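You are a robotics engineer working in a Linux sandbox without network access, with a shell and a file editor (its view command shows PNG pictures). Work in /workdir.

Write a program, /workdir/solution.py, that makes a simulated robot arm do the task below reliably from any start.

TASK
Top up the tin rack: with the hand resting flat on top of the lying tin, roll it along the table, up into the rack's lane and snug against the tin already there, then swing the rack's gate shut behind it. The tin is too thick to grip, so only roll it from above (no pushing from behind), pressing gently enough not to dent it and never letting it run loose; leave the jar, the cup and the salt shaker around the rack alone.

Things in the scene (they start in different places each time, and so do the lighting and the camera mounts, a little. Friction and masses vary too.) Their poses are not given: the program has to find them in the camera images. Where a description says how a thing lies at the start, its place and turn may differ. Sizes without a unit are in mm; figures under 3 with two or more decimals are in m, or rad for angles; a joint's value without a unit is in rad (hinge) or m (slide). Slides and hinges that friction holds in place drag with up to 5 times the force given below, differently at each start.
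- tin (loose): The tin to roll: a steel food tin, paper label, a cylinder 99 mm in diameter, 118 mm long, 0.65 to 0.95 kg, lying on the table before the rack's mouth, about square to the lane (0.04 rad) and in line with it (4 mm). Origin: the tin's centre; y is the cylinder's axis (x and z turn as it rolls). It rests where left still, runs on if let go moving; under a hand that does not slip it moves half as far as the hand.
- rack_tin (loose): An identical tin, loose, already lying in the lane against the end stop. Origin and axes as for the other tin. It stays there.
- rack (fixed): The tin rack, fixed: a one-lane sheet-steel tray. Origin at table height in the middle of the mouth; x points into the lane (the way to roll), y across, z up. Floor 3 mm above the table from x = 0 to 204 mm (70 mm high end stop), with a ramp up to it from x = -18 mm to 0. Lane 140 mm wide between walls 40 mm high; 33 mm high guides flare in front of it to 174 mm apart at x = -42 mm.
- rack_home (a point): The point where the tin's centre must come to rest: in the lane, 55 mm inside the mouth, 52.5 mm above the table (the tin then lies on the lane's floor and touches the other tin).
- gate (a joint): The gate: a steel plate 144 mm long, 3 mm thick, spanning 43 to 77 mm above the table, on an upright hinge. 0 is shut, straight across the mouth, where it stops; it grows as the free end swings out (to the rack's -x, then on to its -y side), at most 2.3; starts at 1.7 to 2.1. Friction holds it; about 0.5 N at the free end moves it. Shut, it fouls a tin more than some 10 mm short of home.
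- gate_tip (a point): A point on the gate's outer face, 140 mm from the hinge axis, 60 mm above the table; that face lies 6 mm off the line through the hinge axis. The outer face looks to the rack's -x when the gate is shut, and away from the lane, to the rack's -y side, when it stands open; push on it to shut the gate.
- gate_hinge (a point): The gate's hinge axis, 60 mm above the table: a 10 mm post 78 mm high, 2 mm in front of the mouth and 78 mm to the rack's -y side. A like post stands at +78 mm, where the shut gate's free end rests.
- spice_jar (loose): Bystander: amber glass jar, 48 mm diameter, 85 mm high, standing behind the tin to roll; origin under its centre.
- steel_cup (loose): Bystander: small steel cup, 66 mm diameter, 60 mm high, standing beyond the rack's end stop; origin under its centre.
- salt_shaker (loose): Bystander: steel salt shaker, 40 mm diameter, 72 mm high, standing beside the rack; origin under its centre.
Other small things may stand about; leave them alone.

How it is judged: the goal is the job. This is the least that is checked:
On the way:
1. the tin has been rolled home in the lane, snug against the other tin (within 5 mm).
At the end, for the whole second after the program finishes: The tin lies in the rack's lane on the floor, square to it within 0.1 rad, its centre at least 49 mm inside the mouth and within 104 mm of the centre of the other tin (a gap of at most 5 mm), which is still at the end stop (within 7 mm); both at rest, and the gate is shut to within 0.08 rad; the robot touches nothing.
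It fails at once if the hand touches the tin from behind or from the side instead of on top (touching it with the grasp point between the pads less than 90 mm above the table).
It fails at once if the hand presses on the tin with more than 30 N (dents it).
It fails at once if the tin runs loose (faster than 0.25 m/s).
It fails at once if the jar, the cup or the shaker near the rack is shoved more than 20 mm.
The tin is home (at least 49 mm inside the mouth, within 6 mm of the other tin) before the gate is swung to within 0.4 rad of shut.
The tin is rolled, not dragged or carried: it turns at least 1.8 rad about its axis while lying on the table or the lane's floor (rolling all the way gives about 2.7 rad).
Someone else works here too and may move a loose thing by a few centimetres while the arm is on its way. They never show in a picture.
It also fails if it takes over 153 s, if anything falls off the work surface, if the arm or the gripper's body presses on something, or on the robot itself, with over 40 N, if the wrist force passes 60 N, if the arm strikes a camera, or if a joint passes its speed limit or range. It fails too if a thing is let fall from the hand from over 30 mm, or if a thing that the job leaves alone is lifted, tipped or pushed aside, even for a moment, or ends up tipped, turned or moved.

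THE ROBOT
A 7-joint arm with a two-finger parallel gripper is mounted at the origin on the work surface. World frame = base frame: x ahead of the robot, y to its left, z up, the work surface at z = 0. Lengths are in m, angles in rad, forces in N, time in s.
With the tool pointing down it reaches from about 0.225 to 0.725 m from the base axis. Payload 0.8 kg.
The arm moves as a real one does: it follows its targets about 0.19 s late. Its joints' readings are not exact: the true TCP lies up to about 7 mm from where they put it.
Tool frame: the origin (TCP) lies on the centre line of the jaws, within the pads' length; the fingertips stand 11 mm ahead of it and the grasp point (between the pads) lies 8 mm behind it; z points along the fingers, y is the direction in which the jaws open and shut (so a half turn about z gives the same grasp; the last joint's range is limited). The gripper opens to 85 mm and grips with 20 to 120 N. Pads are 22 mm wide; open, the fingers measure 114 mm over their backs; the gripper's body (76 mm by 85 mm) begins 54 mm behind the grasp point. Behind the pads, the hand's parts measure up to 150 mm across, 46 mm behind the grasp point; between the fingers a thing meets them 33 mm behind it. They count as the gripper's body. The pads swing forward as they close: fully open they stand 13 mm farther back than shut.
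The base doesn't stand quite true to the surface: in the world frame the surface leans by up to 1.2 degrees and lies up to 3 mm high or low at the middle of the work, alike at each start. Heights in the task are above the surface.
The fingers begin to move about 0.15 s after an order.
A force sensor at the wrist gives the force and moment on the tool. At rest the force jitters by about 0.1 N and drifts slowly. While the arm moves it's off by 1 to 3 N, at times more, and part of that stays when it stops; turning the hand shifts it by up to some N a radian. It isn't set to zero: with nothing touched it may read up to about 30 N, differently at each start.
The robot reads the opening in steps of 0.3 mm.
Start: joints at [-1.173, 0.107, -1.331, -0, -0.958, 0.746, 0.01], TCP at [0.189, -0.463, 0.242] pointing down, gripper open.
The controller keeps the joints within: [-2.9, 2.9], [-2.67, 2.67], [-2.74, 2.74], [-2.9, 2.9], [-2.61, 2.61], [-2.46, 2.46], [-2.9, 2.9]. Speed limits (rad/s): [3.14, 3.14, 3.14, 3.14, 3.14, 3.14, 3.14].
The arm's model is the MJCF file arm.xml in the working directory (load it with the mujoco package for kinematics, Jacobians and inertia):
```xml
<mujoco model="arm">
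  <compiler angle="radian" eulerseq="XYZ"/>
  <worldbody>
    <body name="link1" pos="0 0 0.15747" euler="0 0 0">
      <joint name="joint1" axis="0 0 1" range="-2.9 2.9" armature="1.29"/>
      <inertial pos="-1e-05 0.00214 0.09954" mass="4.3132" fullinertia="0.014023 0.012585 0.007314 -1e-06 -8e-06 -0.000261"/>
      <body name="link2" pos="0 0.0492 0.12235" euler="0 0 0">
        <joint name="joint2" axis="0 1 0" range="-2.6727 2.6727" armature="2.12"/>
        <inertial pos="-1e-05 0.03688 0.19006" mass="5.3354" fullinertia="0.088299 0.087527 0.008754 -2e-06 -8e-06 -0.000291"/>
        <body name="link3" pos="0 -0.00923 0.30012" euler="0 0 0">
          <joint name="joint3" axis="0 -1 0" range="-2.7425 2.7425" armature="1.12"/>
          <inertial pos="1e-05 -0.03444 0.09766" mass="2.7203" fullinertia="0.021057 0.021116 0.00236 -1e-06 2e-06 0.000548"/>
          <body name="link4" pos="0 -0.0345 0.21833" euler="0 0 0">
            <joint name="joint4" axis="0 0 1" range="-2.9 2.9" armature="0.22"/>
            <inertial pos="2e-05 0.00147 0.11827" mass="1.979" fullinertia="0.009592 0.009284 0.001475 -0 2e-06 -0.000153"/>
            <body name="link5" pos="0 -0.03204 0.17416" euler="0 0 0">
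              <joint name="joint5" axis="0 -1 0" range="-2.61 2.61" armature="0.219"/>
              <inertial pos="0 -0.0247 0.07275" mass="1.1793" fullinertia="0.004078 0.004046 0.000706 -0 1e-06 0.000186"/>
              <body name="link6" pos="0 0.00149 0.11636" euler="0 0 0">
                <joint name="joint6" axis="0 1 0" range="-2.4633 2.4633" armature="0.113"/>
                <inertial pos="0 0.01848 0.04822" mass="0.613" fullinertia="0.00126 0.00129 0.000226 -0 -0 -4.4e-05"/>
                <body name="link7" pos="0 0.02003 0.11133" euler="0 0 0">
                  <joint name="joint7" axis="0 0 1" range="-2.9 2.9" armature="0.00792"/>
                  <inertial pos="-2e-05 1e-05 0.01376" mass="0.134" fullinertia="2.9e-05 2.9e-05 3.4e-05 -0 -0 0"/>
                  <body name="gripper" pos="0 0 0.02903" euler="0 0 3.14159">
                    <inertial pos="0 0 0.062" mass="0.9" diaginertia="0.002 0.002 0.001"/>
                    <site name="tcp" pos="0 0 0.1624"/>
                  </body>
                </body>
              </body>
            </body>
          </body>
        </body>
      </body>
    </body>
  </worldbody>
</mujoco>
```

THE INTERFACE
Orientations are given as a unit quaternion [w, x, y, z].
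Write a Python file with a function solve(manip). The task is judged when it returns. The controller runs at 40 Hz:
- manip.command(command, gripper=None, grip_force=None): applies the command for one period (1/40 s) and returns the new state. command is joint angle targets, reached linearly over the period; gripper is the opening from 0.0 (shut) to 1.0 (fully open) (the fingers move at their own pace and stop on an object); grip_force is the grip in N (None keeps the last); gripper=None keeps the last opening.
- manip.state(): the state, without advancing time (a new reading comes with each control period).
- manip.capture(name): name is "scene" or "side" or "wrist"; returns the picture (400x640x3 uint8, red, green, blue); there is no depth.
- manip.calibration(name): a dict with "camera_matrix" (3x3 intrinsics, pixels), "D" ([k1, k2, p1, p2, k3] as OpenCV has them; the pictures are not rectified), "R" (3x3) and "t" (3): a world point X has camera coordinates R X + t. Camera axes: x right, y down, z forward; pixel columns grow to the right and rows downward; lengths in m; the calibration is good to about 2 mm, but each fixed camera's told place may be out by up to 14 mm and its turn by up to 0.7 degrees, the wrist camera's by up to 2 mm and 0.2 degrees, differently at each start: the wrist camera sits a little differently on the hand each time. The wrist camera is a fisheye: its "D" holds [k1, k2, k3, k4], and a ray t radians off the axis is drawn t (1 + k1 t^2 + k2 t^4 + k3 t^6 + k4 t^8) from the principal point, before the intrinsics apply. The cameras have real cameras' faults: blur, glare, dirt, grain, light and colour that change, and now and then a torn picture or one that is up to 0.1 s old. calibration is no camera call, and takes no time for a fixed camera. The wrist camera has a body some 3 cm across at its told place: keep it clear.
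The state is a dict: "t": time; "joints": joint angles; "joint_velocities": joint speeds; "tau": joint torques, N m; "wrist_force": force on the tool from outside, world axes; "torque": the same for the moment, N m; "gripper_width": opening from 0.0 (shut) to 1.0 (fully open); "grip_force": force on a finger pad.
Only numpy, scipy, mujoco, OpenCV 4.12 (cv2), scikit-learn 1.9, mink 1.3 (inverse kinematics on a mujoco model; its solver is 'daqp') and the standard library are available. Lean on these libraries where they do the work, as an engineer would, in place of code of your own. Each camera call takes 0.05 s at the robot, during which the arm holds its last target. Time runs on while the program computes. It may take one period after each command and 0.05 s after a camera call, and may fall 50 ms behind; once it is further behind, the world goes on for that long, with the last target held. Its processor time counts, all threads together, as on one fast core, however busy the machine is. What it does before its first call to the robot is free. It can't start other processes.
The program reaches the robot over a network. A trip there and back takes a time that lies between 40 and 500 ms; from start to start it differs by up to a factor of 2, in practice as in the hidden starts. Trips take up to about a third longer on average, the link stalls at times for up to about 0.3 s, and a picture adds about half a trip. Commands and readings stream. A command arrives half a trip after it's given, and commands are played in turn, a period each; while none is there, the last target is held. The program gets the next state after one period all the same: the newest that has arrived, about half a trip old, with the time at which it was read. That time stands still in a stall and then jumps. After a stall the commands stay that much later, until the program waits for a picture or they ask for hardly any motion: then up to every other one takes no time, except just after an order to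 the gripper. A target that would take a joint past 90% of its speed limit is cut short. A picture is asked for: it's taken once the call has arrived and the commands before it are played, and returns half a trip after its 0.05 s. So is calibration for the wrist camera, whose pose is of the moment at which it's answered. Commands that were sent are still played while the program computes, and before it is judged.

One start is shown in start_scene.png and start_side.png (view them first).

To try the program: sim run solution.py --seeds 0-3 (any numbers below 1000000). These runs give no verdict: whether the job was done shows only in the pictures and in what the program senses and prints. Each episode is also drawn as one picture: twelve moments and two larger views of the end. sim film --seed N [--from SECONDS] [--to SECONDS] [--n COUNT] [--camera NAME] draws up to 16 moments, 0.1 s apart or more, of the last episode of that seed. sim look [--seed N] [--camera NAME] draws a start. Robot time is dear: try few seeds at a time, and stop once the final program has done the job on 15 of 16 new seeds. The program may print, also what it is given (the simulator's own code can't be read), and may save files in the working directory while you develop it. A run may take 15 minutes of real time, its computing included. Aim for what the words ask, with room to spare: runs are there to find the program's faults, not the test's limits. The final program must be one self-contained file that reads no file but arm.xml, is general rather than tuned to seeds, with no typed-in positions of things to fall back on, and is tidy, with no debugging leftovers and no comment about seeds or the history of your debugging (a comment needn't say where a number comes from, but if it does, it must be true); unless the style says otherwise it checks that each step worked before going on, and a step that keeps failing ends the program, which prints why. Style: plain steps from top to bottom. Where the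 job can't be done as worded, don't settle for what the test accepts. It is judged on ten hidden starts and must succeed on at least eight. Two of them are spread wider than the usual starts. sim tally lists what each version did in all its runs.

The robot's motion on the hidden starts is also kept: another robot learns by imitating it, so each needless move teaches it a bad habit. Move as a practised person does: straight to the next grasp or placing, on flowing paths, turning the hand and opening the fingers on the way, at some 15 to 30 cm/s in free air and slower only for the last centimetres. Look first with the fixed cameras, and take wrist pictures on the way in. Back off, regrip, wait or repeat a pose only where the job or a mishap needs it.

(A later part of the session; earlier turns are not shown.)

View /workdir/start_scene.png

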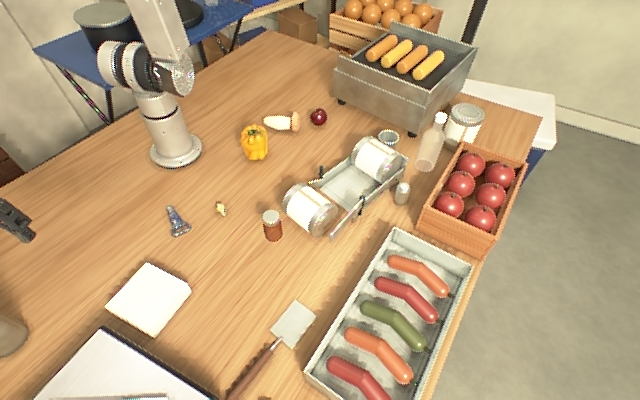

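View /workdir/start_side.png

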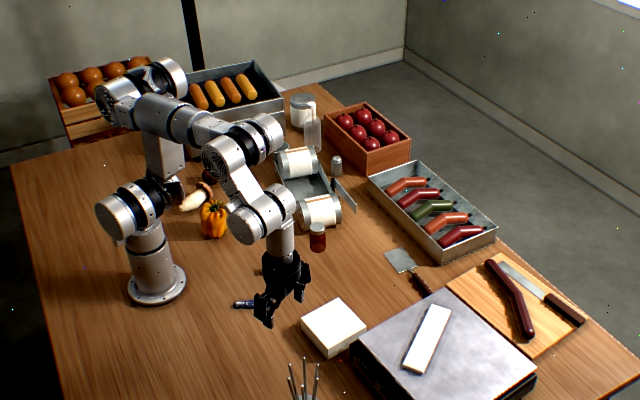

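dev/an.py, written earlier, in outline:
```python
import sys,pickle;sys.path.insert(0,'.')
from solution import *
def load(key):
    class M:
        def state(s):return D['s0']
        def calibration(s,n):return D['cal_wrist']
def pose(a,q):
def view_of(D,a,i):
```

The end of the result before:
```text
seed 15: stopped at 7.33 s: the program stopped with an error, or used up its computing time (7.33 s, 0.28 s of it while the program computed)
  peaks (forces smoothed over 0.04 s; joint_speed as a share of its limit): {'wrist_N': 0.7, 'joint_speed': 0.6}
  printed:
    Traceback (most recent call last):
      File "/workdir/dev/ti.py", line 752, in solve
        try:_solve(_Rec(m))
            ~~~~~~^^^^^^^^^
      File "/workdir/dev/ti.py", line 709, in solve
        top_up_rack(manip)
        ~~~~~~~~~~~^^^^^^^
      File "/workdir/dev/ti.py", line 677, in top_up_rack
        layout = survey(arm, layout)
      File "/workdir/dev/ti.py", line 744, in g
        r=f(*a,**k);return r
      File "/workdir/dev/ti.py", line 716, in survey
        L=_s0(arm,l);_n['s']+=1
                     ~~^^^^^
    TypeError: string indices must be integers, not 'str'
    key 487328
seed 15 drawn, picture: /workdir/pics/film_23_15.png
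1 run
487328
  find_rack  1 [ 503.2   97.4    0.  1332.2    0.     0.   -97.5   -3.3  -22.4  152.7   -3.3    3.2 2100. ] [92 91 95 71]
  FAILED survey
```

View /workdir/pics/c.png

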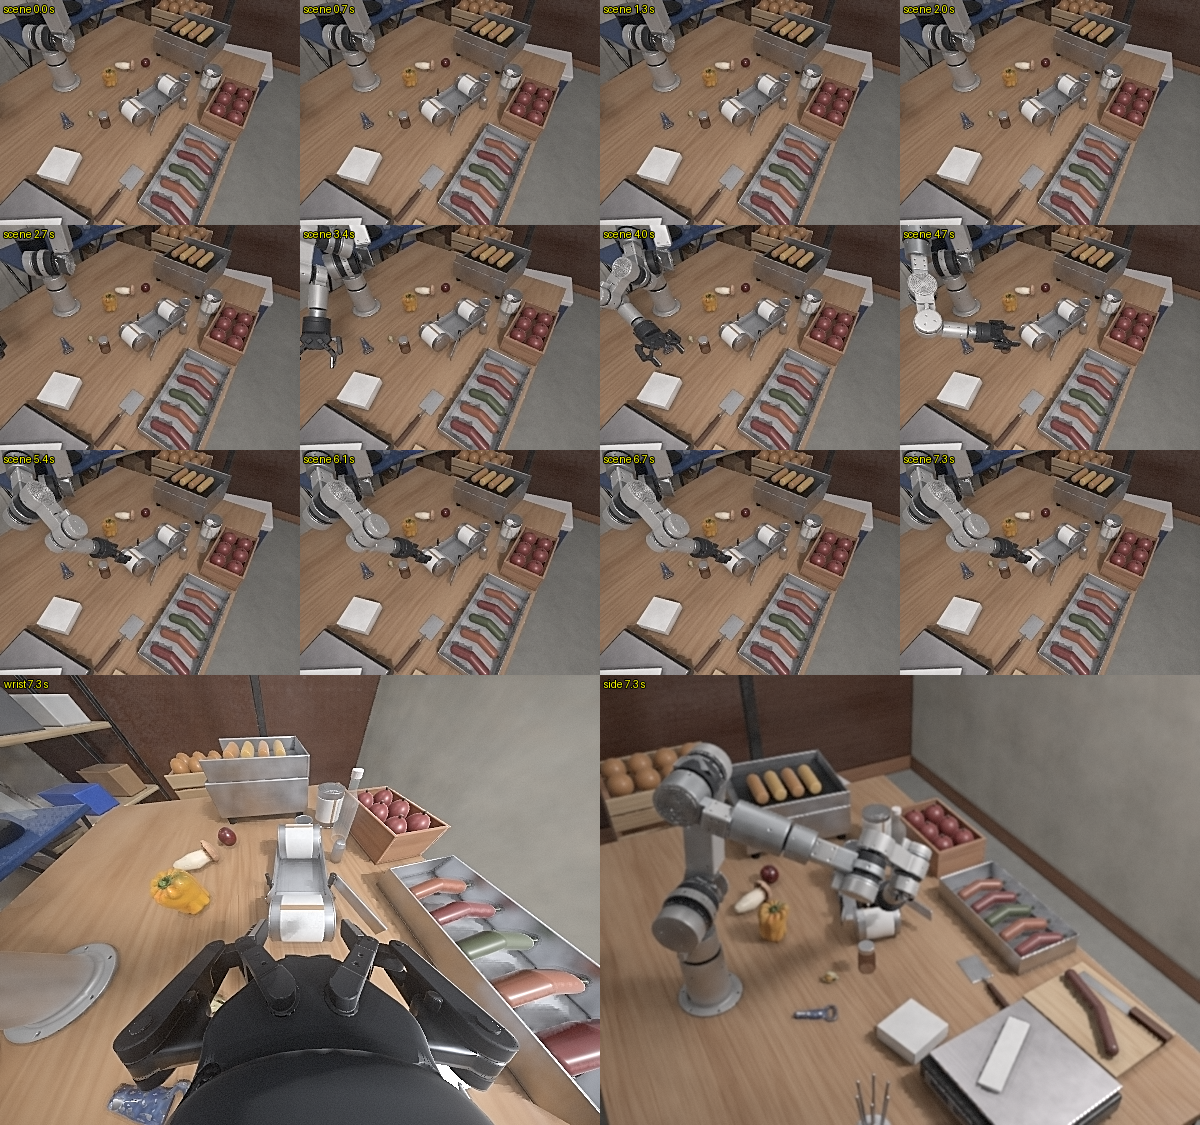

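```bash
cd /workdir; sed -i 's/_n\b/_cnt/g' dev/inject.py; cat solution.py dev/inject.py dev/rec.py > dev/ti.py; sim run dev/ti.py --seeds 15 | tee /tmp/last.txt; python dev/an.py $(grep -o 'key [0-9]*' /tmp/last.txt | cut -d' ' -f2); cp $(grep -o '/workdir/pics/film.*png' /tmp/last.txt) pics/c.png
```

View /workdir/pics/c.png

```text
seed 15: ran (51.71 s, 1.24 s of it while the program computed)
  peaks (forces smoothed over 0.04 s; joint_speed as a share of its limit): {'wrist_N': 12.09, 'joint_speed': 0.6}
  printed:
    The tin is not where it was expected; searching for it.
    The tin is home and the gate is shut.
    key 487328
seed 15 drawn, picture: /workdir/pics/film_24_15.png
1 run
487328
  find_rack  1 [ 503.2   97.4    0.  1332.2    0.     0.   -97.5   -3.3  -22.4  152.7   -3.3    3.2 2100. ] [92 91 95 71]
  survey     1 [ 502.5   99.8    1.6 1327.2  -12.6   -6.6 -117.5   10.8   -4.9  152.9    2.8    3.5 2088. ] [78  5 95 95]
  survey     1 [ 502.6   97.5    1.6 1321.1  -21.6   -3.   -96.6   -4.6   -7.   153.4    3.9    7.5 2088. ] [88 87 94 91]
  look_again 3 [ 502.6   97.5    1.6 1321.1  -21.6   -3.   -96.6   -4.6   -7.   153.4    3.9    7.5 2088. ] [88 87 94 91]
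    end cmd 129.3 max 129.7 at release 128.8  |F| 10.7
    tip gap 99.2
  stroke to -32.0 skew 0.00 Fz 7.1..10.1 Fx -3.2 Fy 1.6 grasp z 105  6.2s
  look_again 1 [ 502.7   97.4    0.3 1322.8  -22.1   -3.4  -33.2   -3.5  -10.8  154.9    4.    10.1 2088. ] [83 72 96 62]
    end cmd 184.5 max 159.0 at release 158.0  |F| 11.8
    tip gap 19.4
  stroke to 55.0 skew 0.00 Fz 7.1..11.2 Fx -3.5 Fy 1.2 grasp z 107  5.6s
  look_again 1 [ 501.4  100.6   -1.  1333.4  -22.3   -3.7   45.4   -6.7   -7.2  153.8    0.    16.6 2088. ] [93 77 96 90]
    end cmd 60.0 max 59.1 at release 58.9  |F| 8.2
    tip gap 52.0
  stroke to 55.0 skew 0.00 Fz 5.6..7.8 Fx -3.2 Fy 3.6 grasp z 117  2.5s
  look_again 1 [ 501.6  100.8   -1.2 1339.   -22.    -3.4   55.6   -8.6   -6.5  153.7   -0.5   18.7 2088. ] [95 72 98 88]
  gate force 2.7
  look_at_gate 1 [ 502.1  101.2    1.  1336.   -21.8   -3.9   55.5   -7.9   -8.3  154.8    1.    18.4  282. ] [84 67 91 93]
  gate force 6.7
  look_at_gate 1 [ 503.6  100.8    1.7 1328.7  -21.6   -4.1   53.4   -5.8    3.1  154.1    3.4   17.7   -6. ] [80 72 91 84]
```

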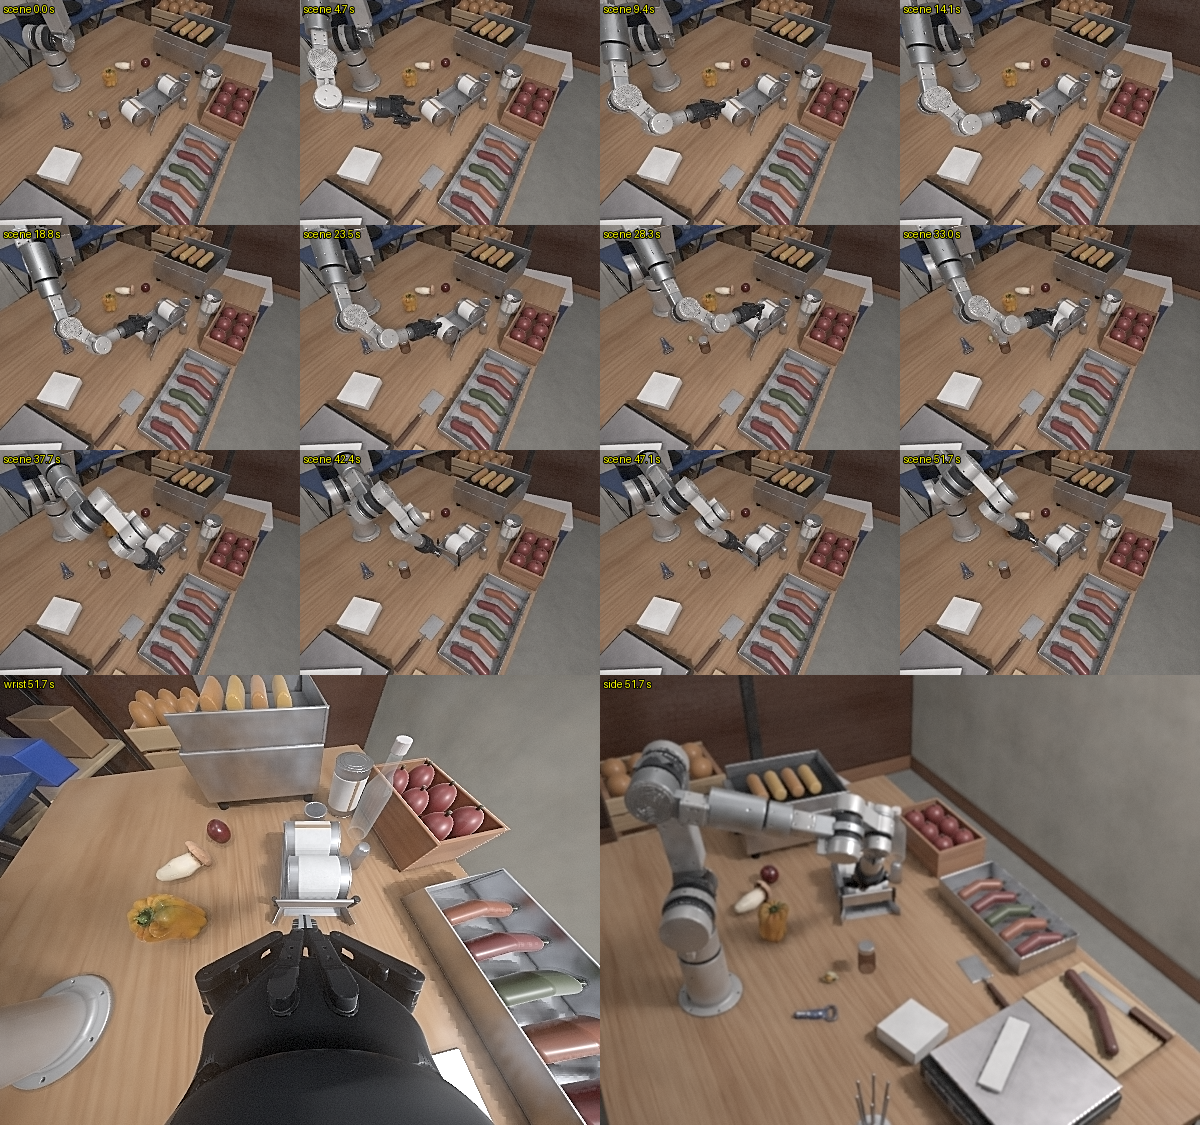

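```bash
cd /workdir; cat solution.py; awk 'length>110' solution.py
```

```bash
cd /workdir; cat > dev/t_stress.py <<'E'
import sys,glob,time;sys.path.insert(0,'dev')
from an import *
rng=np.random.default_rng(0)
def degrade(im,k):
    f=im.astype(np.float32)
    if k==1:f=f*(330/np.percentile(f,90))
    if k==2:f=f*.5+rng.normal(0,7,f.shape)
    if k==3:
        y,x=np.mgrid[:400,:640];g=np.exp(-((x-rng.uniform(200,440))**2+(y-rng.uniform(100,300))**2)/2/120**2)[...,None]*.65;f=f*(1-g)+255*g
    if k==4:f=cv2.GaussianBlur(f,(0,0),1.6)+rng.normal(0,3,f.shape)
    return np.clip(f,0,255).astype(np.uint8)
print('plain over dark+grain glare blur ; survey then look2, look3')
for f in sorted(glob.glob('data/run_*')):
    D,a=load(f[9:-4]);out=''
    evs=[e for e in D['ev'] if e[0]=='survey'][-1:]+[e for e in D['ev'] if e[0]=='look_again'][:3]
    for name,i,j,p,p2,args,L in evs:
        v,im=view_of(D,a,p2-1)
        for k in range(5):
            w=View(degrade(im,k),dict(camera_matrix=v.K,D=v.D,R=v.R,t=v.t),v.hand)
            if name=='survey':
                class A:look=lambda s:w
                g=L.copy();g[[0,1,3,6]]+=rng.uniform(-1,1,4)*[.025,.025,.035,.025]
                try:r=survey(A(),g)
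                except StepFailed:r=None
            else:
                g=L.copy();g[[0,1,2,3,6,7]]+=rng.uniform(-1,1,6)*[.002,.002,.001,.01,.002,.002]
                r=fit(w,g,SPREAD_AGAIN,(5,3,2));r=r if fits_well(w,r,.5) and not tin_has_rival(w,r) else None
            out+=' rej' if r is None else ' %3.0f'%(1e3*max(np.linalg.norm(frames(r)[n][0]-frames(L)[n][0]) for n in('tin','rack')))
            if name=='survey':out+='g' if r is not None and r[GATE]<L[GATE]-.1 else ' '
        out+=' |'
    print(f[9:-4],out)
E
python dev/t_stress.py
```

```text
"""Roll the tin into the rack under the flat of the hand, then swing the gate shut.

The fixed camera finds the rack roughly; the wrist camera places it by fitting a model of
the rack, the gate and both tins to the edges in its pictures. The hand is shorter than the
tin's way, so the tin is rolled in two strokes: up to the foot of the ramp, and then home.
The steps are in top_up_rack(), at the end of the file.
"""
from collections import deque

import cv2
import mink
import mujoco
import numpy as np
from scipy.interpolate import BPoly
from scipy.optimize import least_squares
from scipy.spatial.transform import Rotation

DT = 1 / 40
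UP = np.array([0.0, 0.0, 1.0])

# The things. Places are in the rack's frame.
TIN_RADIUS = 0.0495
TIN_HALF = 0.059
LABEL_HALF = 0.038
FLOOR = 0.003
HOME_X = 0.055
OTHER_X = HOME_X + 2 * TIN_RADIUS
RAMP_X = (-0.022, -0.004)         # the tin's centre rises between these
REST_X = -0.032                   # the tin may be let go here, short of the ramp
HINGE = np.array([-0.002, -0.078, 0.0])
GATE_WIDEST = 2.1                 # at the start
GATE_FACE = 0.006                 # from the line through the hinge to the outer face

# The arm.
SHOULDER = np.array([0.0, 0.0, 0.28])
WRIST_TO_TCP = 0.303
EASY_REACH = 0.74                 # from shoulder to wrist
# With the wrist bent this way round, its motor stands above a flat hand. Bent as it is at
# the start, the motor would hang down among the things on the table.
POSTURE = np.array([-0.6, 0.3, -1.7, -2.3, 0.7, -1.1, 0.8])

# Rolling.
TIP = np.array([-0.011, 0.0, 0.011])   # lower edge of the fingertips, in the tool frame
LANDING_ANGLE = 0.42              # the fingertips land this far behind the tin's crest
HOVER = 0.010
MAX_STROKE = 0.100                # of the tin; farther on it meets the gripper's body
PRESS_DEPTH = 0.0045              # the arm gives this much under about 10 N
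ROLL_SPEED = 0.06                 # of the hand
ROLL_ACCELERATION = 0.05
SNUG_EXTRA = 0.004                # aimed beyond home, so that the tin is pressed snug
# Against the hand's travel in a stroke: its pitch, and the rise of the fingertips that
# keeps its underside on the tin.
STROKE_PITCH = ([0.0, 0.10, 0.17], [0.38, 0.21, 0.15])
STROKE_RISE = ([0.0, 0.025, 0.047, 0.067, 0.105, 0.14, 0.17, 0.20],
               [0.0, 0.0042, 0.0058, 0.0054, 0.002, 0.0015, 0.0029, 0.0025])

# Shutting the gate.
GATE_PITCH = 0.95
GATE_RADIUS = 0.10
GATE_HEIGHT = ([1.2, 1.7], [0.063, 0.073])   # against its angle: higher outside, near other things
GATE_GAP = 0.018                  # the fingers come down this far from its face
GATE_EXTRA = 0.005                # pressed beyond the stop

# What the cameras estimate, as one vector, the "layout": the rack's pose and the table's
# lean in the world; the two tins and the gate's angle in the rack's frame.
(RACK_X, RACK_Y, RACK_Z, RACK_YAW, LEAN_X, LEAN_Y,
 TIN_X, TIN_Y, TIN_YAW, OTH_X, OTH_Y, OTH_YAW, GATE) = range(13)
# How far a fit may be expected to move each entry (0 holds it).
SPREAD_FIXED = np.array([.03, .03, 0, .1, 0, 0, .03, .01, .05, .003, .005, .02, 0])
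SPREAD_FIRST = np.array([.03, .03, .005, .1, .012, .012, .03, .02, .05, .01, .005, .02, 0])
SPREAD_AGAIN = np.array([.002, .002, .001, .005, .002, .002, .01, .005, .02, .002, .002, .01, 0])


class StepFailed(Exception):
    pass


def turn(axis, angle):
    return Rotation.from_rotvec(np.asarray(axis) * angle).as_matrix()


def unit(v):
    return v / np.linalg.norm(v, axis=-1, keepdims=True)


# ---------------------------------------------------------------- the model of the things

def tin_height(x):
    return TIN_RADIUS + np.interp(x, RAMP_X, [0, FLOOR])


def frames(layout):
    """The world pose (origin, axes) of each thing."""
    axes = turn([layout[LEAN_X], layout[LEAN_Y], 0], 1) @ turn(UP, layout[RACK_YAW])
    local = {
        "rack": (np.zeros(3), 0),
        "tin": ([layout[TIN_X], layout[TIN_Y], tin_height(layout[TIN_X])], layout[TIN_YAW]),
        "other": ([layout[OTH_X], layout[OTH_Y], TIN_RADIUS + FLOOR], layout[OTH_YAW]),
        "gate": (HINGE, layout[GATE]),
    }
    return {name: (layout[:3] + axes @ place, axes @ turn(UP, yaw))
            for name, (place, yaw) in local.items()}


def changed(layout, index, value):
    layout = layout.copy()
    layout[index] = value
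    return layout


def layout_from_tins(tin, other, yaw):
    """The layout with the tins at these world places and the lane running along yaw."""
    axes = turn(UP, yaw)[:2, :2]
    layout = np.zeros(13)
    layout[[RACK_X, RACK_Y]] = other - OTHER_X * axes[:, 0]
    layout[[TIN_X, TIN_Y]] = (tin - layout[:2]) @ axes
    layout[[RACK_YAW, OTH_X, GATE]] = yaw, OTHER_X, GATE_WIDEST
    return layout


def line(a, b, count):
    """Edge points from a to b; a row holds a point and the edge's direction there."""
    a, b = np.array(a, float), np.array(b, float)
    share = (np.arange(count)[:, None] + 0.5) / count
    return np.c_[a + share * (b - a), np.tile(unit(b - a), (count, 1))]


def tin_edges(eye):
    facing = np.arctan2(eye[0], eye[2])
    half = np.arccos(TIN_RADIUS / np.hypot(eye[0], eye[2]))
    edges = []
    for a in (facing - half, facing + half):                      # the outline
        x, z = TIN_RADIUS * np.sin(a), TIN_RADIUS * np.cos(a)
        edges.append(line([x, -0.052, z], [x, 0.052, z], 20))
    a = facing + half * np.linspace(-0.85, 0.85, 16)
    for y in (-TIN_HALF, -LABEL_HALF, LABEL_HALF, TIN_HALF):      # the rims and the label
        edges.append(np.c_[TIN_RADIUS * np.sin(a), y + 0 * a, TIN_RADIUS * np.cos(a),
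                           np.cos(a), 0 * a, -np.sin(a)])
    return np.vstack(edges)


def rack_edges(eye):
    edges = [line([-0.018, -0.06, 0], [-0.018, 0.06, 0], 14)]     # the foot of the ramp
    for side in (-1, 1):                                          # wall, guide and post
        edges.append(line([0.01, side * 0.072, 0.04], [0.2, side * 0.072, 0.04], 20))
        edges.append(line([-0.005, side * 0.073, 0.033], [-0.042, side * 0.088, 0.033], 6))
        edges.append(line([-0.042, side * 0.088, 0.003], [-0.042, side * 0.088, 0.033], 4))
        post = HINGE * [1, -side, 1]
        away = 0.005 * unit((post - eye) * [1, 1, 0])
        across = np.cross(UP, away)
        for flank in (post - across, post + across):
            edges.append(line(flank + 0.05 * UP, flank + 0.078 * UP, 5))
        top = post + away + 0.078 * UP
        edges.append(line(top - 0.4 * across, top + 0.4 * across, 3))
    return np.vstack(edges)


def gate_edges(eye):
    x = 0.0015 - GATE_FACE
    edges = [line([x, 0.02, 0.043], [x, 0.14, 0.043], 14), line([x, 0.144, 0.045], [x, 0.144, 0.075], 4)]
    flank = 0.0025 * unit(np.cross([0, 1, 0], eye - [x, 0, 0.076]))
    for side in (-flank, flank):                                  # the rolled top edge
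        edges.append(line(side + [x, 0.02, 0.076], side + [x, 0.14, 0.076], 14))
    return np.vstack(edges)


EDGES = {"rack": rack_edges, "tin": tin_edges, "other": tin_edges, "gate": gate_edges}


# ---------------------------------------------------------------- pictures

class View:
    """A picture and its camera. hand is (origin, axes, jaw gap) for a wrist picture."""

    def __init__(self, image, calibration, hand=None):
        self.K, self.D, self.R, self.t = (
            np.asarray(calibration[key]) for key in ("camera_matrix", "D", "R", "t"))
        self.eye = -self.R.T @ self.t
        self.hand = hand
        smooth = cv2.GaussianBlur(image.astype(np.float32), (0, 0), 0.6)
        self.tone = np.sqrt(smooth / np.percentile(smooth[::4, ::4], 90))
        white = cv2.GaussianBlur(smooth.min(2), (0, 0), 0.8)
        self.white = white / np.percentile(white[::4, ::4], 99)

    def project(self, points):
        c = points @ self.R.T + self.t
        r = np.hypot(c[..., 0], c[..., 1]) + 1e-9
        if self.hand is None:
            k1, k2, _, _, k3 = self.D
            scale = np.polyval([k3, k2, k1, 1], (r / c[..., 2]) ** 2) / c[..., 2]
        else:
            angle = np.arctan2(r, c[..., 2])
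            scale = angle * np.polyval([*self.D[::-1], 1], angle ** 2) / r
        return c[..., :2] * scale[..., None] * self.K.diagonal()[:2] + self.K[:2, 2]

    def behind_hand(self, points):
        hidden = np.zeros(len(points), bool)
        if self.hand is None:
            return hidden
        origin, axes, gap = self.hand
        eye, points = (self.eye - origin) @ axes, (points - origin) @ axes
        front = 0.014 - 0.013 * (gap / 0.085) ** 2
        for x in (-0.011, 0, 0.011):
            cut = eye + (points - eye) * ((x - eye[0]) / (points[:, :1] - eye[0]))
            y, z = abs(cut[:, 1]) - gap / 2, cut[:, 2]
            finger = (y > -0.003) & (z < front) & (y < 0.016 + np.maximum(front - 0.02 - z, 0))
            hidden |= (points[:, 0] < x) & (finger | (z < -0.054 - x))
        return hidden

    def behind_tin(self, points, frame):
        origin, axes = frame
        eye, points = (self.eye - origin) @ axes, (points - origin) @ axes
        ray = points + np.linspace(0.01, 0.6, 40)[:, None, None] * (eye - points)
        inside = (np.hypot(ray[..., 0], ray[..., 2]) < TIN_RADIUS) & (abs(ray[..., 1]) < TIN_HALF)
        return inside.any(0)


def sample(image, pixels):
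    """The image's values at an array of pixel positions of any shape."""
    flat = pixels.reshape(-1, 2).astype(np.float32)
    rows = np.pad(flat, ((0, -len(flat) % 512), (0, 0))).reshape(-1, 512, 2)
    values = cv2.remap(image, rows, None, cv2.INTER_LINEAR, borderMode=cv2.BORDER_REPLICATE)
    return values.reshape(-1, *image.shape[2:])[:len(flat)].reshape(pixels.shape[:-1] + image.shape[2:])


def label_scores(view, places, yaw):
    """For a tin at each place: how much whiter its label would be than all four sides of it."""
    centres = np.c_[places, np.full(len(places), TIN_RADIUS)]
    ahead, across, _ = turn(UP, yaw).T
    facing = np.arctan2((view.eye - centres) @ ahead, (view.eye - centres)[:, 2])

    def patch(angles, offsets, radius):
        a = (facing[:, None] + angles)[..., None]
        ring = centres[:, None] + radius * (np.sin(a) * ahead + np.cos(a) * UP)
        return sample(view.white, view.project(ring[:, :, None] + np.outer(offsets, across)))

    angles = np.linspace(-1, 1, 5)
    label = patch(angles, [-0.03, 0, 0.03], TIN_RADIUS)
    steel = patch(angles, [-0.047, 0.047], TIN_RADIUS)
    beyond = patch([-np.pi / 2, np.pi / 2], [-0.025, 0, 0.025], TIN_RADIUS + 0.008)
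    steps = np.c_[(label[:, :, [0, -1]] - steel).mean(1), (label[:, [0, -1]] - beyond).mean(2)]
    return steps.mean(1) + steps.min(1) + 0.3 * label.mean((1, 2))


def tin_pairs(view):
    """The likeliest places of two tins lying one behind the other within reach, best first."""
    places = np.mgrid[0:0.75:0.008, -0.75:0.75:0.008].reshape(2, -1).T
    places = places[abs(np.linalg.norm(places, axis=1) - 0.475) < 0.25]
    standing_out = view.white - cv2.GaussianBlur(view.white, (0, 0), 20)
    top = sample(standing_out, view.project(np.c_[places, np.full(len(places), 0.085)]))
    places = places[top > np.percentile(top, 85)]
    pairs = []
    for yaw in np.arange(0, np.pi, np.pi / 16):
        scores = label_scores(view, places, yaw)
        best = np.argsort(-scores)[:150]
        at, score = places[best], scores[best]
        apart = (at[None] - at[:, None]) @ turn(UP, yaw)[:2, :2]
        in_line = (abs(apart[..., 0] - 0.255) < 0.075) & (abs(apart[..., 1]) < 0.04)
        total = np.where(in_line, np.minimum.outer(score, score) + np.add.outer(score, score), -9)
        i, j = np.unravel_index(total.argmax(), total.shape)
        pairs.append((total[i, j], at[i], at[j]))
    return [pair[1:] for pair in sorted(pairs, key=lambda pair: -pair[0]) if pair[0] > 0]


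def tin_near(view, place, yaw):
    places = place[:2] + np.mgrid[-0.06:0.06:0.003, -0.06:0.06:0.003].reshape(2, -1).T
    return places[label_scores(view, places, yaw).argmax()]


def visible_edges(view, layout, names):
    poses, visible = frames(layout), {}
    for name in names:
        origin, axes = poses[name]
        edges = EDGES[name]((view.eye - origin) @ axes)
        points = origin + edges[:, :3] @ axes.T
        hidden = view.behind_hand(points)
        for tin in {"tin", "other"} - {name}:
            hidden |= view.behind_tin(points, poses[tin])
        visible[name] = edges[~hidden]
    return visible


def edge_pixels(view, layout, edges, along=0.0):
    poses = frames(layout)
    return view.project(np.vstack([poses[name][0] + (e[:, :3] + along * e[:, 3:]) @ poses[name][1].T
                                   for name, e in edges.items()]))


def edge_strengths(view, layout, edges, reach):
    """Each edge point's pixel and normal, and the picture's gradient at offsets along that."""
    pixels = edge_pixels(view, layout, edges)
    tangents = unit(edge_pixels(view, layout, edges, 0.001) - pixels)
    normals = tangents[:, ::-1] * [1, -1]
    offsets = np.arange(-reach - 0.5, reach + 0.6, 0.5)
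    across = pixels[:, None] + offsets[:, None] * normals[:, None]
    tones = np.mean([sample(view.tone, across + k * tangents[:, None]) for k in (-1.5, 0, 1.5)], 0)
    return pixels, normals, offsets[1:-1], np.linalg.norm(tones[:, 2:] - tones[:, :-2], axis=2)


def contrast(view, layout, name):
    """How strong the picture's edges are where the layout puts this thing's."""
    edges = visible_edges(view, layout, [name])
    if len(edges[name]) < 8:
        return 0.0
    return np.sqrt(edge_strengths(view, layout, edges, 0.5)[3].max(1)).mean()


def support(view, layout, name):
    """The share of this thing's edge points that lie on an edge in the picture."""
    edges = visible_edges(view, layout, [name])
    if len(edges[name]) < 8:
        return 0.0
    _, _, offsets, strength = edge_strengths(view, layout, edges, 4)
    near = strength[:, abs(offsets) <= 1].max(1)
    matched = (near > 0.02) & (near > 0.6 * strength.max(1))
    # Edges along the lane still match when the tin has rolled, so its outline counts apart.
    outline = abs(edges[name][:, 4]) > 0.9
    if name == "tin" and outline.any():
        return min(matched.mean(), matched[outline].mean())
    return matched.mean()


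def best_of(view, layouts, name):
    return max(layouts, key=lambda layout: contrast(view, layout, name))


def fit(view, guess, spread, reaches):
    """Draw the rack and the tins onto the picture's edges, searching ever fewer pixels far."""
    layout, free = guess.copy(), spread > 0
    for reach in reaches:
        edges = visible_edges(view, layout, ["rack", "tin", "other"])
        pixels, normals, offsets, strength = edge_strengths(view, layout, edges, reach)
        strength = strength * np.exp(-0.5 * (offsets / reach) ** 2)
        peak = strength.max(1)
        crown = np.maximum(strength - 0.75 * peak[:, None], 0) + 1e-9
        crown *= abs(offsets - offsets[strength.argmax(1)][:, None]) < 1.2
        found = pixels + normals * (crown @ offsets / crown.sum(1))[:, None]
< truncated lines 338-370 >
... pitched down, and turned by skew in its own plane."""
    ahead, left, up = rack_axes.T
    level = np.c_[up, -left, ahead]
    return turn(left, pitch) @ level @ turn([1, 0, 0], -skew)


def least_turn(place, axes_at):
    """The least outward turn of the hand that leaves the elbow bent with the hand at place."""
    for angle in np.arange(0, 0.8, 0.02):
        if np.linalg.norm(place - WRIST_TO_TCP * axes_at(angle)[:, 2] - SHOULDER) < EASY_REACH:
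            break
    return angle


def steep_hand_axes(place, rack_axes, pitch):
    """The hand along the lane, or turned outward as far as it takes to reach place."""
    def axes_at(angle):
        return hand_axes(rack_axes @ turn(UP, -angle), pitch)
    return axes_at(least_turn(place, axes_at))


class Arm:
    def __init__(self, manip):
        self.manip = manip
        self.model = mujoco.MjModel.from_xml_path("arm.xml")
        self.data = mujoco.MjData(self.model)
        self.state = manip.state()
        self.configuration = mink.Configuration(self.model, self.state["joints"])
        self.tool_task = mink.FrameTask("tcp", "site", position_cost=1.0, orientation_cost=0.3)
        self.posture_task = mink.PostureTask(self.model, cost=0.002 * np.array([1, 1, 1.6, 1, 1, 1, 1]))
        self.posture_task.set_target(POSTURE)
        self.limits = [mink.ConfigurationLimit(self.model)]
        self.origin, self.axes = self.measured_pose()          # the latest target
        self.gripper = 1.0
        self.lens = manip.calibration("wrist")
        self.mount = (self.lens["R"] @ self.axes, self.lens["R"] @ self.origin + self.lens["t"])
        self.forces = deque(maxlen=4)
        self.zero = np.zeros(3)

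    def pose_at(self, joints):
        self.data.qpos[:] = joints
        mujoco.mj_kinematics(self.model, self.data)
        return self.data.site_xpos[0].copy(), self.data.site_xmat[0].reshape(3, 3).copy()

    def measured_pose(self):
        return self.pose_at(self.state["joints"])

    def tare(self):
        self.zero = np.mean([*self.forces, self.state["wrist_force"]], axis=0)

    def force(self):
        return np.mean(self.forces, axis=0) - self.zero

    def joints_for(self, origin, axes, rounds=2):
        self.tool_task.set_target(
            mink.SE3.from_rotation_and_translation(mink.SO3.from_matrix(axes), origin))
        for _ in range(rounds):
            change = mink.solve_ik(self.configuration, [self.tool_task, self.posture_task], 1.0,
                                   "daqp", damping=1e-4, limits=self.limits)
            self.configuration.integrate_inplace(change, 1.0)
        if np.linalg.norm(self.tool_task.compute_error(self.configuration)) > 0.01:
            raise StepFailed("the place is out of the arm's reach")
        return self.configuration.q

    def send(self, joints):
        self.state = self.manip.command(joints, gripper=self.gripper)
        self.forces.append(self.state["wrist_force"])

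    def step(self, origin, axes):
        self.send(self.joints_for(origin, axes))
        self.origin, self.axes = origin, axes

    def hold(self, seconds):
        for _ in range(round(seconds / DT)):
            self.step(self.origin, self.axes)

    def swing_in(self, origin, axes):
        """Go to this pose and into POSTURE, on the joint path that keeps the hand's way short."""
        first = self.configuration.q
        self.configuration.update(POSTURE)
        last = self.joints_for(origin, axes, rounds=60)
        safe_range = self.model.jnt_range[:, 1] - 0.25

        def path(controls, shares):
            return bezier([first, *controls.reshape(2, 7), last], shares)

        def effort(controls):
            joints = path(controls, np.linspace(0, 1, 13))
            places, turns = map(np.array, zip(*map(self.pose_at, joints)))
            return np.r_[10 * np.diff(places, axis=0).ravel(), 0.5 * np.diff(turns, axis=0).ravel(),
                         0.7 * np.diff(joints, axis=0).ravel(),
                         20 * np.maximum(np.linspace(places[0, 2], origin[2], 13) + 0.01 - places[:, 2], 0),
                         10 * np.maximum(abs(joints) - safe_range, 0).ravel()]

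        controls = least_squares(effort, np.linspace(first, last, 4)[1:3].ravel(), max_nfev=15).x
        for joints in path(controls, eased(3.6)):
            self.send(joints)
        self.origin, self.axes = origin, axes

    def follow(self, points, axes, speed):
        """Run along the polyline and turn the hand to axes on the way."""
        lengths = np.r_[0, np.cumsum(np.linalg.norm(np.diff(points, axis=0), axis=1))]
        first = self.axes
        rotation = Rotation.from_matrix(axes @ first.T).as_rotvec()
        for share in eased(max(0.5 + lengths[-1] / speed, np.linalg.norm(rotation) / 0.55)):
            origin = np.array([np.interp(share * lengths[-1], lengths, c) for c in points.T])
            self.step(origin, turn(rotation, share) @ first)

    def move(self, origin, axes, via=(), speed=0.2):
        self.follow(bezier([self.origin, *via, origin]), axes, speed)

    def look(self):
        self.hold(0.3)
        image = self.manip.capture("wrist")
        self.state = self.manip.state()
        origin, axes = self.measured_pose()
        R = self.mount[0] @ axes.T
        calibration = dict(self.lens, R=R, t=self.mount[1] - R @ origin)
        return View(image, calibration, (origin, axes, 0.085 * self.state["gripper_width"]))


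def bezier(controls, shares=np.linspace(0, 1, 80)):
    return BPoly(np.array(controls)[:, None], [0, 1])(shares)


def eased(seconds):
    """The share of a move that is done after each period, with least jerk."""
    x = np.linspace(0, 1, round(seconds / DT) + 1)[1:]
    return x ** 3 * (10 - 15 * x + 6 * x * x)


# ---------------------------------------------------------------- the steps

def find_rack(manip):
    """The rough layout, from a fixed camera."""
    for camera in ("scene", "scene", "side", "scene"):
        view = View(manip.capture(camera), manip.calibration(camera))
        for pair in tin_pairs(view)[:2]:
            guesses = [layout_from_tins(a, b, np.arctan2(*(b - a)[::-1])) for a, b in (pair, pair[::-1])]
            layout = best_of(view, [fit(view, g, SPREAD_FIXED, (4, 3, 2)) for g in guesses], "rack")
            if fits_well(view, layout, 0.55):
                return layout
    raise StepFailed("the fixed cameras do not show the rack and its two tins")


def survey_pose(layout):
    """The hand's pose from which the camera sees the rack, and the tin between the fingers."""
    tin, rack_axes = frames(layout)["tin"][0], frames(layout)["rack"][1]
    place = tin + rack_axes @ [-0.045, 0, 0.105]
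    return place, steep_hand_axes(place, rack_axes, 0.8)


def survey(arm, rough):
    """The fine layout, from a wrist picture taken in the survey pose."""
    poses = frames(rough)
    for _ in range(3):
        view = arm.look()
        places = [tin_near(view, poses[name][0], rough[RACK_YAW]) for name in ("tin", "other")]
        layout = fit(view, layout_from_tins(*places, rough[RACK_YAW]), SPREAD_FIRST, (6, 4, 3, 2, 2))
        if fits_well(view, layout, 0.5):
            with_gate = find_gate(view, layout, 1.5)
            return layout if with_gate is None else with_gate
    raise StepFailed("the wrist camera does not show the rack and its two tins")


def look_again(arm, layout):
    """Bring the layout up to date; if the tin is not where it was left, search for it anew."""
    for _ in range(2):
        view = arm.look()
        fitted = fit(view, layout, SPREAD_AGAIN, (5, 3, 2))
        if fits_well(view, fitted, 0.5) and not tin_has_rival(view, fitted):
            return fitted
    print("The tin is not where it was expected; searching for it.")
    arm.gripper = 1.0
    arm.move(*survey_pose(layout), via=[arm.origin + 0.03 * UP])
    return survey(arm, layout)


def look_at_gate(arm, layout):
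    for _ in range(3):
        view = arm.look()
        fitted = find_gate(view, fit(view, layout, SPREAD_AGAIN, (5, 3, 2)), -0.03)
        if fitted is not None:
            return fitted
    raise StepFailed("the wrist camera does not show the gate")


class Stroke:
    """The hand's path that rolls the tin to goal_x; the tin moves half as far as the hand."""

    def __init__(self, layout, goal_x):
        centre, self.tin_axes = frames(layout)["tin"]
        self.tin_x = layout[TIN_X]
        length = 2 * (goal_x - self.tin_x)
        # A short stroke joins the path part way, so that it too ends past the tin's crest.
        self.first = np.clip(0.06 - length, 0, 0.05)
        self.last = self.first + length
        behind = TIN_RADIUS * np.sin(LANDING_ANGLE) + self.first / 2
        self.origin = centre + self.tin_axes @ [-behind, 0, TIN_RADIUS * np.cos(LANDING_ANGLE)]
        self.skew = least_turn(self.origin, lambda skew: hand_axes(self.tin_axes, STROKE_PITCH[1][0], skew))

    def rise(self, travel):
        climb = tin_height(self.tin_x + (travel - self.first) / 2) - tin_height(self.tin_x)
        return np.interp(travel, *STROKE_RISE) + climb

    def pose(self, travel, height, drift=0.0):
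        axes = hand_axes(self.tin_axes, np.interp(travel, *STROKE_PITCH), self.skew)
        tip = self.origin + self.tin_axes @ [travel, drift, self.rise(travel) + height]
        return tip - axes @ TIP, axes

    def height(self, origin, axes):
        """How far above the path a hand in this pose is."""
        travel, _, height = (origin + axes @ TIP - self.origin) @ self.tin_axes
        return height - self.rise(travel)


def hover_over_tin(arm, layout):
    stroke = Stroke(layout, next_goal(layout[TIN_X]))
    goal, axes = stroke.pose(stroke.first, HOVER)
    if np.linalg.norm(goal - arm.origin) > 0.01:
        lift = max(goal[2] + 0.025 - arm.origin[2], 0)
        arm.gripper = 0.0
        arm.move(goal, axes, via=[arm.origin + lift * UP, goal + 0.015 * UP], speed=0.15)


def roll(arm, layout, goal_x):
    """Lay the hand on the tin and roll it to goal_x. Returns where it should now lie."""
    hover_over_tin(arm, layout)
    stroke = Stroke(layout, goal_x)
    travel, height, drift, speed, landed = stroke.first, -PRESS_DEPTH, 0.0, 0.0, False
    arm.tare()
    arm.move(*stroke.pose(travel, height), speed=0.1)
    while travel < stroke.last:
        ahead, sideways, pressing = arm.force() @ stroke.tin_axes
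        if height < -0.016 or pressing > 22 or ahead < -9:
            print(f"A stroke ended early, pressing with {pressing:.0f} N and pushing with {-ahead:.0f} N.")
            break
        landed = landed or pressing > 4
        if landed:
            # The arm is the spring: aim a little below where the tin is holding the hand.
            wanted = stroke.height(*arm.measured_pose()) - PRESS_DEPTH
            height += np.clip(0.2 * (wanted - height), -0.012 * DT, 0.03 * DT)
            drift += 0.0006 * sideways * DT                        # go with the tin's own heading
            braking = np.sqrt(2 * ROLL_ACCELERATION * (stroke.last - travel))
            speed = min(speed + 2 * ROLL_ACCELERATION * DT, ROLL_SPEED, braking + 0.001)
            travel += speed * DT
        else:
            height -= 0.003 * DT
        arm.step(*stroke.pose(travel, height, drift))
    rolled = layout[[TIN_X, TIN_Y]] + (travel - stroke.first) / 2 * turn(UP, layout[TIN_YAW])[:2, 0]
    return changed(layout, [TIN_X, TIN_Y], [min(rolled[0], HOME_X), rolled[1]])


def let_go(arm):
    """Let the tin come to rest, then rise straight off it so that it is not set rolling."""
    arm.hold(0.25)
    for speed in np.linspace(0.005, 0.04, 20):
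        arm.step(arm.origin + speed * DT * UP, arm.axes)


def next_goal(x):
    """How far the next stroke takes a tin lying at x; it is never left on the ramp."""
    if HOME_X + SNUG_EXTRA - x <= MAX_STROKE:
        return HOME_X + SNUG_EXTRA
    return x + (REST_X - x) / np.ceil((REST_X - x) / MAX_STROKE)


def is_home(layout, slack):
    return (layout[TIN_X] > HOME_X - slack and abs(layout[TIN_YAW]) < 0.08
            and layout[OTH_X] - layout[TIN_X] < 2 * TIN_RADIUS + slack)


def against_gate(layout, angle, axes, gap=0.0):
    """The hand's place with the shut fingers at gap from the gate's outer face."""
    hinge, gate_axes = frames(changed(layout, GATE, angle))["gate"]
    corners = np.array([[x, y, 0.011] for x in (-0.011, 0.011) for y in (-0.008, 0.008)])
    bulk = (corners @ axes.T @ gate_axes[:, 0]).max()
    return hinge + gate_axes @ [-GATE_FACE - bulk - gap, GATE_RADIUS, np.interp(angle, *GATE_HEIGHT)]


def hover_by_gate(arm, layout):
    goal = against_gate(layout, layout[GATE], arm.axes, GATE_GAP) + 0.05 * UP
    if np.linalg.norm(goal - arm.origin) > 0.02:
        axes = steep_hand_axes(goal, frames(layout)["rack"][1], GATE_PITCH)
        arm.gripper = 0.0
        arm.move(goal, axes, via=[arm.origin + 0.06 * UP, goal + 0.04 * UP])


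def swing_gate(arm, layout):
    """Go down behind the gate, sweep it shut, and draw back to where it can be seen."""
    hover_by_gate(arm, layout)
    behind = against_gate(layout, layout[GATE], arm.axes, GATE_GAP)
    angles = np.linspace(layout[GATE], -GATE_EXTRA / GATE_RADIUS, 60)
    sweep = np.array([against_gate(layout, angle, arm.axes) for angle in angles])
    way_in = bezier([arm.origin, behind + 0.02 * UP, behind, behind, sweep[0]])
    arm.follow(np.vstack([way_in, sweep[1:]]), arm.axes, speed=0.09)
    arm.hold(0.15)
    back = arm.origin - 0.04 * frames(layout)["rack"][1][:, 0]
    arm.move(back + 0.08 * UP, arm.axes, via=[back], speed=0.15)


def top_up_rack(manip):
    arm = Arm(manip)

    # 1. Find the rack with a fixed camera, then closely with the wrist camera on the way in.
    layout = find_rack(manip)
    arm.swing_in(*survey_pose(layout))
    layout = survey(arm, layout)

    # 2. Roll the tin home, looking before each stroke and after the last.
    for _ in range(6):
        hover_over_tin(arm, layout)
        if layout[TIN_X] < 0:                 # farther in, the fingers hide it
            layout = look_again(arm, layout)
        goal_x = next_goal(layout[TIN_X])
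        layout = roll(arm, layout, goal_x)
        let_go(arm)
        if goal_x > HOME_X:
            hover_by_gate(arm, layout)
            layout = look_again(arm, layout)
            if is_home(layout, 0.003):
                break
    else:
        raise StepFailed("the tin does not come to lie snug against the other")

    # 3. Swing the gate shut and see that it is, with the tin still home behind it.
    for _ in range(3):
        swing_gate(arm, layout)
        layout = look_at_gate(arm, layout)
        if layout[GATE] < 0.05:
            break
    else:
        raise StepFailed("the gate does not shut")
    if not is_home(layout, 0.005):
        raise StepFailed("the gate is shut, but the tin has left its place")


def solve(manip):
    try:
        top_up_rack(manip)
        print("The tin is home and the gate is shut.")
    except StepFailed as failure:
        print("Stopped:", failure)
```

```text
plain over dark+grain glare blur ; survey then look2, look3
434720    0    1    0    0    2  |   1 rej   0   1   1 |   1 rej   1   0   0 |   1   1   1   1   0 |
440080    0  rej    0    1    2  |   1 rej   1   1   0 |   1 rej   1   1   1 |   0   1   1   0   1 |
447072    0    1    0    1    2  |   0 rej   1   1   1 |   1 rej   1   1   1 |   1   2   1   1   1 |
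447490    0    1    0    1    1  |   0 rej   1   0   1 |   1 rej   1   0   1 |   0   0   1   1   1 |
462148    0  rej    1    2    2  |   1 rej   1   1   0 |   0   0   1   1   1 |   1   0   1   0   1 |
463670    0    0    0    1    2  |   1   1   1   0   1 |   1   1   0   0   1 |   0   1   0   0   1 |
474192    0  rej    1    0    1  |   0   1   1   1   1 |   1   2   1   1   0 |   1   2   1   2   1 |
475473    1  rej    1    1    2  |   1   1   1   0   1 |   1   1   1   1   1 |   1   1   0   1   1 |
477083    0   13g   1    0    2  |   0 rej   2   1 rej |   0 rej   1   2   1 |   0   0   1   1   1 |
477240    0    1    0    0    1  |   0 rej   0   1   2 |   1 rej   1   1   1 |   1   1   0   0   2 |
485125    0    0    1    0    1  |   0   1   1   1   0 |   1   1   0   1   2 |   0   0   0   0   1 |
487328    0  rej    1    1    1  |   0 rej   0   1   1 |   1 rej   1   1   1 |   0   2   0   0   1 |
487731    0  rej    0    1    1  |   1   1   1   1   1 |   0 rej   1   1   1 |   0 rej   0   1   1 |
510580    0    2    0    1    2  |   0   1   1   1   1 |   0   0   1   0   1 |   0   1   0   1   1 |
```

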